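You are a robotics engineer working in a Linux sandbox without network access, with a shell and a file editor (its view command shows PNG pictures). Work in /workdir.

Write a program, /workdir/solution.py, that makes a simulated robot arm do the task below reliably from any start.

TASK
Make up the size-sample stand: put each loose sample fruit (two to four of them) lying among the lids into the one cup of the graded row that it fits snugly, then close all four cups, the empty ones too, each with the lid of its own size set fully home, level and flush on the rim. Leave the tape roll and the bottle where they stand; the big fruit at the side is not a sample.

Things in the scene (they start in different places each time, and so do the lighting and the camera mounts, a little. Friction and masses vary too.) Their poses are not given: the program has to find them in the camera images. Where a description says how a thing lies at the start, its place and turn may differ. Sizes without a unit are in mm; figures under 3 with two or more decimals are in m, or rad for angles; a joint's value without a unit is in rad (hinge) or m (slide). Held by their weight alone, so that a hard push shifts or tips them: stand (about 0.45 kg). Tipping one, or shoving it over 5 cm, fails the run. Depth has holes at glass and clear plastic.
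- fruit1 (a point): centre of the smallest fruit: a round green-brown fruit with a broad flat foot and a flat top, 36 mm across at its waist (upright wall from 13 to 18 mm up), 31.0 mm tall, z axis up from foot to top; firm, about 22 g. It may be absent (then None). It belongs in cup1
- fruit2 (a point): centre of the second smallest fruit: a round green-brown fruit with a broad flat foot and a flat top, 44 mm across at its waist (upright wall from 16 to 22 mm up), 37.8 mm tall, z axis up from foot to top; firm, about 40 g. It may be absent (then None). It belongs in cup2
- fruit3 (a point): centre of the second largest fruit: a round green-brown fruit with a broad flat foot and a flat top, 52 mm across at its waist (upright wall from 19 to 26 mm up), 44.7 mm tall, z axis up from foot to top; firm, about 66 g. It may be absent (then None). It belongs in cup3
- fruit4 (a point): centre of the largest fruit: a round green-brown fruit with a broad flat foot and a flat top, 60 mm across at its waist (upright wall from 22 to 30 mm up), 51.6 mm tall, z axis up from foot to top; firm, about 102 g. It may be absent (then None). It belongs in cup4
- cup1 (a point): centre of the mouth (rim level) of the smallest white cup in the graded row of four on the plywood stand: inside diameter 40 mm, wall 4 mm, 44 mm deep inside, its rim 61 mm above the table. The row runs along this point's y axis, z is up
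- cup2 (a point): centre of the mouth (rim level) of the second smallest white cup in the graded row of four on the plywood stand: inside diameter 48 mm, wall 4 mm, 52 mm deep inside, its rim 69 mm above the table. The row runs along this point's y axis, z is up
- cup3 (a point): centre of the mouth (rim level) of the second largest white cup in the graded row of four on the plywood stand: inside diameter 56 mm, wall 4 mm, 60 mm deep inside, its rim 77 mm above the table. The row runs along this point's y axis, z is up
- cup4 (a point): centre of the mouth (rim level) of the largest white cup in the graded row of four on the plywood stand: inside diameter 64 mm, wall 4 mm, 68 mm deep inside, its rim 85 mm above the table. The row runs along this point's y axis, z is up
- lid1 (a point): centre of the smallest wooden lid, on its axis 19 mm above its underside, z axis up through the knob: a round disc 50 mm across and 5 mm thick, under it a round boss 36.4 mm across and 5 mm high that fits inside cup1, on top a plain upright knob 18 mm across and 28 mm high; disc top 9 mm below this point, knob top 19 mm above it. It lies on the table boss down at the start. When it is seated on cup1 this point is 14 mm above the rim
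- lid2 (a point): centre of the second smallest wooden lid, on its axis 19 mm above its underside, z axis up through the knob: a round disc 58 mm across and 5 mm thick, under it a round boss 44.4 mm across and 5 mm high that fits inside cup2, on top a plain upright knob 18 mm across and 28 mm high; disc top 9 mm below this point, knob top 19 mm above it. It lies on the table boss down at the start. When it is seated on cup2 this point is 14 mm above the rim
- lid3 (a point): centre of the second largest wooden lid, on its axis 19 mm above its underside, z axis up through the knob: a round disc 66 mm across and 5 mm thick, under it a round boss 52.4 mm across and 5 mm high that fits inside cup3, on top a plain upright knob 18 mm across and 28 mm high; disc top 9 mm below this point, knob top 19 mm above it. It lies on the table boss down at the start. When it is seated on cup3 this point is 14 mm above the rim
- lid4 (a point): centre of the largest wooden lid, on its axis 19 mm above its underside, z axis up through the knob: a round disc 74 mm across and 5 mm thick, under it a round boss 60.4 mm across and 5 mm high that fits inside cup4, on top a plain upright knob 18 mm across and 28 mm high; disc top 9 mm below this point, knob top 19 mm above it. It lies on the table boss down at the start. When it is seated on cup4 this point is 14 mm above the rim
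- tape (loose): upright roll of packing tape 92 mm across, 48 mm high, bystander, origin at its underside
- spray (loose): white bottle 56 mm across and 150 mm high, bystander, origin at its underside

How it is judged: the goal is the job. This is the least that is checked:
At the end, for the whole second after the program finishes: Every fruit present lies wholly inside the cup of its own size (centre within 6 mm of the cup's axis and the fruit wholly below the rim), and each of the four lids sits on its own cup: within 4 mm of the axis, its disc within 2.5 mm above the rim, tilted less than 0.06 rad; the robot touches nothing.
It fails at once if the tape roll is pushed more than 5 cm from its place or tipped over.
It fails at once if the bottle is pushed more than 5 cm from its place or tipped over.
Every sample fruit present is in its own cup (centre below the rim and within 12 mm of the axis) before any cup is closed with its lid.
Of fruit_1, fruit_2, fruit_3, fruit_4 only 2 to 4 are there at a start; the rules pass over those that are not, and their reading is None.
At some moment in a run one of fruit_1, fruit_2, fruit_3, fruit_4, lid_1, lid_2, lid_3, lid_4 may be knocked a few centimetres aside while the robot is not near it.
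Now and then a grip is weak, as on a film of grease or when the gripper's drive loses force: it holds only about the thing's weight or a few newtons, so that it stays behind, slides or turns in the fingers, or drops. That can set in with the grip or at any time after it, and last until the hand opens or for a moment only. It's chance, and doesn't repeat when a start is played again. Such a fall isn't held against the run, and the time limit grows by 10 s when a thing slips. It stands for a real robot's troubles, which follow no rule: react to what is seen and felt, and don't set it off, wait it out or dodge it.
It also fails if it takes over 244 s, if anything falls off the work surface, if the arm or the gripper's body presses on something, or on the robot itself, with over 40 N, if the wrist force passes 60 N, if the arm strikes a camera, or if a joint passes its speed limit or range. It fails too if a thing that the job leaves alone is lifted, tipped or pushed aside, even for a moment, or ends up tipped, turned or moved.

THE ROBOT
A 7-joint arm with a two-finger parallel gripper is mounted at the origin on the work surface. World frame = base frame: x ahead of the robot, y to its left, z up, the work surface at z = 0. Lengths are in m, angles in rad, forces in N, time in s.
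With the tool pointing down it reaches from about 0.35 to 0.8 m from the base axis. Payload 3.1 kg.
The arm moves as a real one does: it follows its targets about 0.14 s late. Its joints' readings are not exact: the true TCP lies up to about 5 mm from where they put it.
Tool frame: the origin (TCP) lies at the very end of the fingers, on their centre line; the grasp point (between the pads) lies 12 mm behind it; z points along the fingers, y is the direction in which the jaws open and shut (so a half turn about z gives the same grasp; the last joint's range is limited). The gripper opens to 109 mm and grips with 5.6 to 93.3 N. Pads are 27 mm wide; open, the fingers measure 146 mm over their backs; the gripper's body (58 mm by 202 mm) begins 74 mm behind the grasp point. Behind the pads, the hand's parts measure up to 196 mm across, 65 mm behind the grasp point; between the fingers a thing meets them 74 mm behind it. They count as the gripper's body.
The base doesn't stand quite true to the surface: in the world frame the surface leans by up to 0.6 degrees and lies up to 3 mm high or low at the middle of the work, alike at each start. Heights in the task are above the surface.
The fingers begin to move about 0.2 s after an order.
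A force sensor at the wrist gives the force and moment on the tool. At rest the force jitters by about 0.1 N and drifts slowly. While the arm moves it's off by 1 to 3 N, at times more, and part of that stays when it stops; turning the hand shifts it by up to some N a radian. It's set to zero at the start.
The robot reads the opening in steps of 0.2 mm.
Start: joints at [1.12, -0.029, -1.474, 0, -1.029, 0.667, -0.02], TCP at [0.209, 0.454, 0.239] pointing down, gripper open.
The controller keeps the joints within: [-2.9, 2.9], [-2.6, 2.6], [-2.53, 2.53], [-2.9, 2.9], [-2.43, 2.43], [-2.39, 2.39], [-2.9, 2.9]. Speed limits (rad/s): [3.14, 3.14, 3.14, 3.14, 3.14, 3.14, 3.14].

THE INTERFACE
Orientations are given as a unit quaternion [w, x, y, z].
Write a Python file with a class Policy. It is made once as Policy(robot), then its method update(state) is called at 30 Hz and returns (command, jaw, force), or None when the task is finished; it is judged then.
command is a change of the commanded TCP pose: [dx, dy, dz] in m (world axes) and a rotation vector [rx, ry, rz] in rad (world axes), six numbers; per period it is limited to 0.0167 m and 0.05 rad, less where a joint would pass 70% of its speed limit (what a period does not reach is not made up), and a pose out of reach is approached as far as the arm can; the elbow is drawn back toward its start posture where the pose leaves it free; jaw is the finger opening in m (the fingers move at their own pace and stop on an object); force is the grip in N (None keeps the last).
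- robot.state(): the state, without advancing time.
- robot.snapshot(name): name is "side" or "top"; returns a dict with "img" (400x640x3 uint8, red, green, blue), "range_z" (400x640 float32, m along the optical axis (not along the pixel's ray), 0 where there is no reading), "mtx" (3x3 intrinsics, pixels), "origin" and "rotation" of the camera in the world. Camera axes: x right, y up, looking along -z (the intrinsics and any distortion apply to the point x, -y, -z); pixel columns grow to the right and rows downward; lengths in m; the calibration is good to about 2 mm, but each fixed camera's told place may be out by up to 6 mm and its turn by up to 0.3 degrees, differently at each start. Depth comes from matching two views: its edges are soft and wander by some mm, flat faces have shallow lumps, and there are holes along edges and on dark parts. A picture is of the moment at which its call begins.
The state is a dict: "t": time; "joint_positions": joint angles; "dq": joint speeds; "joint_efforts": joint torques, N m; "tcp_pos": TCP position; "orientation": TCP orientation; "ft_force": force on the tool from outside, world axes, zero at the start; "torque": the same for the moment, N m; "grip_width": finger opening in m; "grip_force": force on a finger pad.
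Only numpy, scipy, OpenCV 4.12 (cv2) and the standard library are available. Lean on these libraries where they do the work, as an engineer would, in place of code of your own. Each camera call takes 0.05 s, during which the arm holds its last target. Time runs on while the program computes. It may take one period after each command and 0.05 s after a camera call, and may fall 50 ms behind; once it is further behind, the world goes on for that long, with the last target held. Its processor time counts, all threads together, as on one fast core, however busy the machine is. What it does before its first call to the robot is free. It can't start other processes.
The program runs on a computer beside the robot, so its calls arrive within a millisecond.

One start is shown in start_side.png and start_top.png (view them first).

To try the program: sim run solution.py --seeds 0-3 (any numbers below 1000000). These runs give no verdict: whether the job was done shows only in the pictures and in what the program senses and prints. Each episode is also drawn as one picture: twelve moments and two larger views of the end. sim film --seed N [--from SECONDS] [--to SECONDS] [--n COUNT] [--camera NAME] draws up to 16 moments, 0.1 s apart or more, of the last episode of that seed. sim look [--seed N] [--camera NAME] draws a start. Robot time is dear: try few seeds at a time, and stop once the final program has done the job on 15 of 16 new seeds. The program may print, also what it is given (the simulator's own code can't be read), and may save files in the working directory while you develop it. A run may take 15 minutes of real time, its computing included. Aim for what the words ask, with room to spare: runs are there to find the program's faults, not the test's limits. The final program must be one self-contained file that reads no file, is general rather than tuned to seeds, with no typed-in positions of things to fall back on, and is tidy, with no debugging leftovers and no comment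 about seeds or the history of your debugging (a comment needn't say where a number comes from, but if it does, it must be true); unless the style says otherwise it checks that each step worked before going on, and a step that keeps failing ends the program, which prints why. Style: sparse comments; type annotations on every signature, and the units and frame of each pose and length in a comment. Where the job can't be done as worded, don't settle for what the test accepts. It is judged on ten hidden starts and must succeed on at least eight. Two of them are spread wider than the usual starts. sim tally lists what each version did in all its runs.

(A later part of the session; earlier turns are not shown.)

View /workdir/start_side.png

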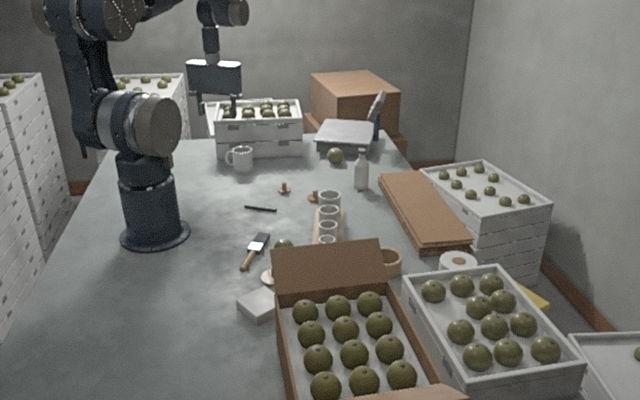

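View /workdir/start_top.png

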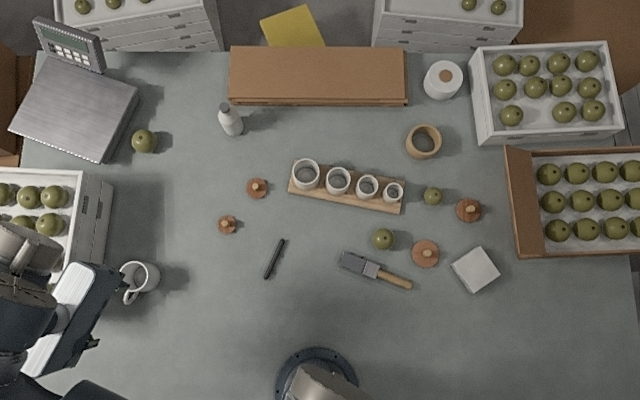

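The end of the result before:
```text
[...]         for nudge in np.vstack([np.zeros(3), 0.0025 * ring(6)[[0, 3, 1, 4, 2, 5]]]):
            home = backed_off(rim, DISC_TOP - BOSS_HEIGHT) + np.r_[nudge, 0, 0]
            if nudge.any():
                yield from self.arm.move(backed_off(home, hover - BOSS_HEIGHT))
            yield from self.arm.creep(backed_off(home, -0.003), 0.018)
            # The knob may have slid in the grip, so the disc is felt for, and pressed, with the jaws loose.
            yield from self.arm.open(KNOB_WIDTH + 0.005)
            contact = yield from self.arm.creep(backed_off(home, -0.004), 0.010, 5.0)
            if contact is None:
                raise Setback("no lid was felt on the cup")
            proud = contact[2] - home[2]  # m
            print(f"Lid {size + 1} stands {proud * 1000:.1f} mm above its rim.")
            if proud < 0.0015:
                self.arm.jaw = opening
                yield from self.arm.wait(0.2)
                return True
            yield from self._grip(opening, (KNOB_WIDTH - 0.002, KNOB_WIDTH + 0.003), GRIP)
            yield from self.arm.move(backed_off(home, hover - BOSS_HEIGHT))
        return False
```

```bash
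cd /workdir; cat > t6.py <<'E'
import pickle,glob,numpy as np
for f in glob.glob('data/r*.pkl'):
    log,_=pickle.load(open(f,'rb')); P=np.array([s['tcp_pos'] for s,_,_ in log]); J=np.array([j for _,_,j in log]); Q=np.array([s['joint_positions'] for s,_,_ in log])
    out=[]
    for i in np.where((abs(J[1:]-.038)<1e-6)&(abs(J[:-1]-.023)<1e-6))[0]:
        k=i+np.argmax(P[i:,2]>P[i,2]+.029); out.append(round(np.hypot(*(P[i:k+1,:2]-P[i,:2]).T).max()*1e3,1))
    print(f,out,'min q',Q.min(0).round(2),'max',Q.max(0).round(2),'zmax',P[:,2].max().round(2))
E
python3 t6.py; sim run solution.py --seeds 100-103
```

```text
data/r237810.pkl [np.float64(2.2), np.float64(2.1), np.float64(3.1), np.float64(2.6)] min q [-1.18 -0.59 -2.06 -0.8  -1.31  0.17 -2.37] max [ 1.12  0.68 -1.02  0.26 -0.66  0.84  2.13] zmax 0.27
data/r269789.pkl [np.float64(2.0), np.float64(1.8), np.float64(1.8), np.float64(3.5)] min q [-1.18 -0.56 -2.03 -0.49 -1.32  0.14 -2.44] max [ 1.12  0.66 -0.97  0.13 -0.66  0.82  1.77] zmax 0.27
data/r269715.pkl [np.float64(2.6), np.float64(1.9), np.float64(2.3)] min q [-1.18 -0.62 -2.09 -0.5  -1.35  0.14 -2.52] max [ 1.12  0.71 -1.06  0.13 -0.62  0.74  2.39] zmax 0.27
data/r245193.pkl [np.float64(2.0), np.float64(2.8), np.float64(3.6), np.float64(2.0)] min q [-1.18 -0.57 -1.97 -0.5  -1.32  0.3  -2.25] max [ 1.12  0.69 -0.94  0.12 -0.66  0.85  1.79] zmax 0.27
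data/r268980.pkl [np.float64(1.6), np.float64(3.1), np.float64(3.7), np.float64(2.3)] min q [-1.18 -0.58 -2.03 -0.19 -1.31  0.17 -2.26] max [ 1.12  0.64 -1.08  0.07 -0.69  0.83  2.07] zmax 0.27
data/r247822.pkl [np.float64(3.4), np.float64(1.7), np.float64(2.1), np.float64(3.0)] min q [-1.18 -0.57 -2.1  -0.51 -1.31  0.16 -2.37] max [ 1.12  0.73 -0.96  0.14 -0.65  0.85  1.77] zmax 0.27
seed 100: ran (123.23 s, 1.63 s of it while the program computed)
  peaks (forces smoothed over 0.04 s; joint_speed as a share of its limit): {'wrist_N': 11.22, 'joint_speed': 0.58}
  printed:
    Fruits [2, 3, 4] are in their cups.
    Lid 3 stands 0.1 mm above its rim.
    Lid 2 stands 0.2 mm above its rim.
    Lid 4 stands -0.1 mm above its rim.
    Lid 1 stands 0.2 mm above its rim.
    Done after 122 s.
seed 101: ran (122.72 s, 1.88 s of it while the program computed)
  peaks (forces smoothed over 0.04 s; joint_speed as a share of its limit): {'wrist_N': 10.93, 'joint_speed': 0.56}
  printed:
    Fruits [2, 4] are in their cups.
    Lid 4 stands 0.2 mm above its rim.
    Lid 3 stands 0.2 mm above its rim.
    Lid 2 stands 0.2 mm above its rim.
    Lid 1 stands 0.2 mm above its rim.
    Done after 121 s.
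seed 102: ran (122.73 s, 2.13 s of it while the program computed)
  peaks (forces smoothed over 0.04 s; joint_speed as a share of its limit): {'wrist_N': 10.98, 'joint_speed': 0.58}
  printed:
    Fruits [2, 3] are in their cups.
    Lid 2 stands 0.3 mm above its rim.
    Lid 3 stands 0.2 mm above its rim.
    Lid 4 stands 0.2 mm above its rim.
    At 104 s, seating lid 1: it slipped out of the fingers.
    Lid 1 stands 0.2 mm above its rim.
    Done after 121 s.
seed 103: ran (157.58 s, 4.02 s of it while the program computed)
  peaks (forces smoothed over 0.04 s; joint_speed as a share of its limit): {'wrist_N': 11.84, 'joint_speed': 0.58}
  printed:
    Fruits [1, 2, 3, 4] are in their cups.
    Lid 2 stands 0.4 mm above its rim.
    Lid 3 stands 0.4 mm above its rim.
    Lid 1 stands 0.2 mm above its rim.
    At 139 s, seating lid 4: it is not in view, or not lying knob up.
    At 142 s, seating lid 4: it is not in view, or not lying knob up.
    At 145 s, seating lid 4: it is not in view, or not lying knob up.
    At 148 s, seating lid 4: it is not in view, or not lying knob up.
    At 151 s, seating lid 4: it is not in view, or not lying knob up.
    At 153 s, seating lid 4: it is not in view, or not lying knob up.
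    Stopped after 156 s: seating lid 4 did not work in 6 tries.
seed 100 drawn, picture: /workdir/pics/film_39_100.png
seed 101 drawn, picture: /workdir/pics/film_39_101.png
seed 102 drawn, picture: /workdir/pics/film_39_102.png
seed 103 drawn, picture: /workdir/pics/film_39_103.png
4 run
```

View /workdir/pics/film_39_103.png

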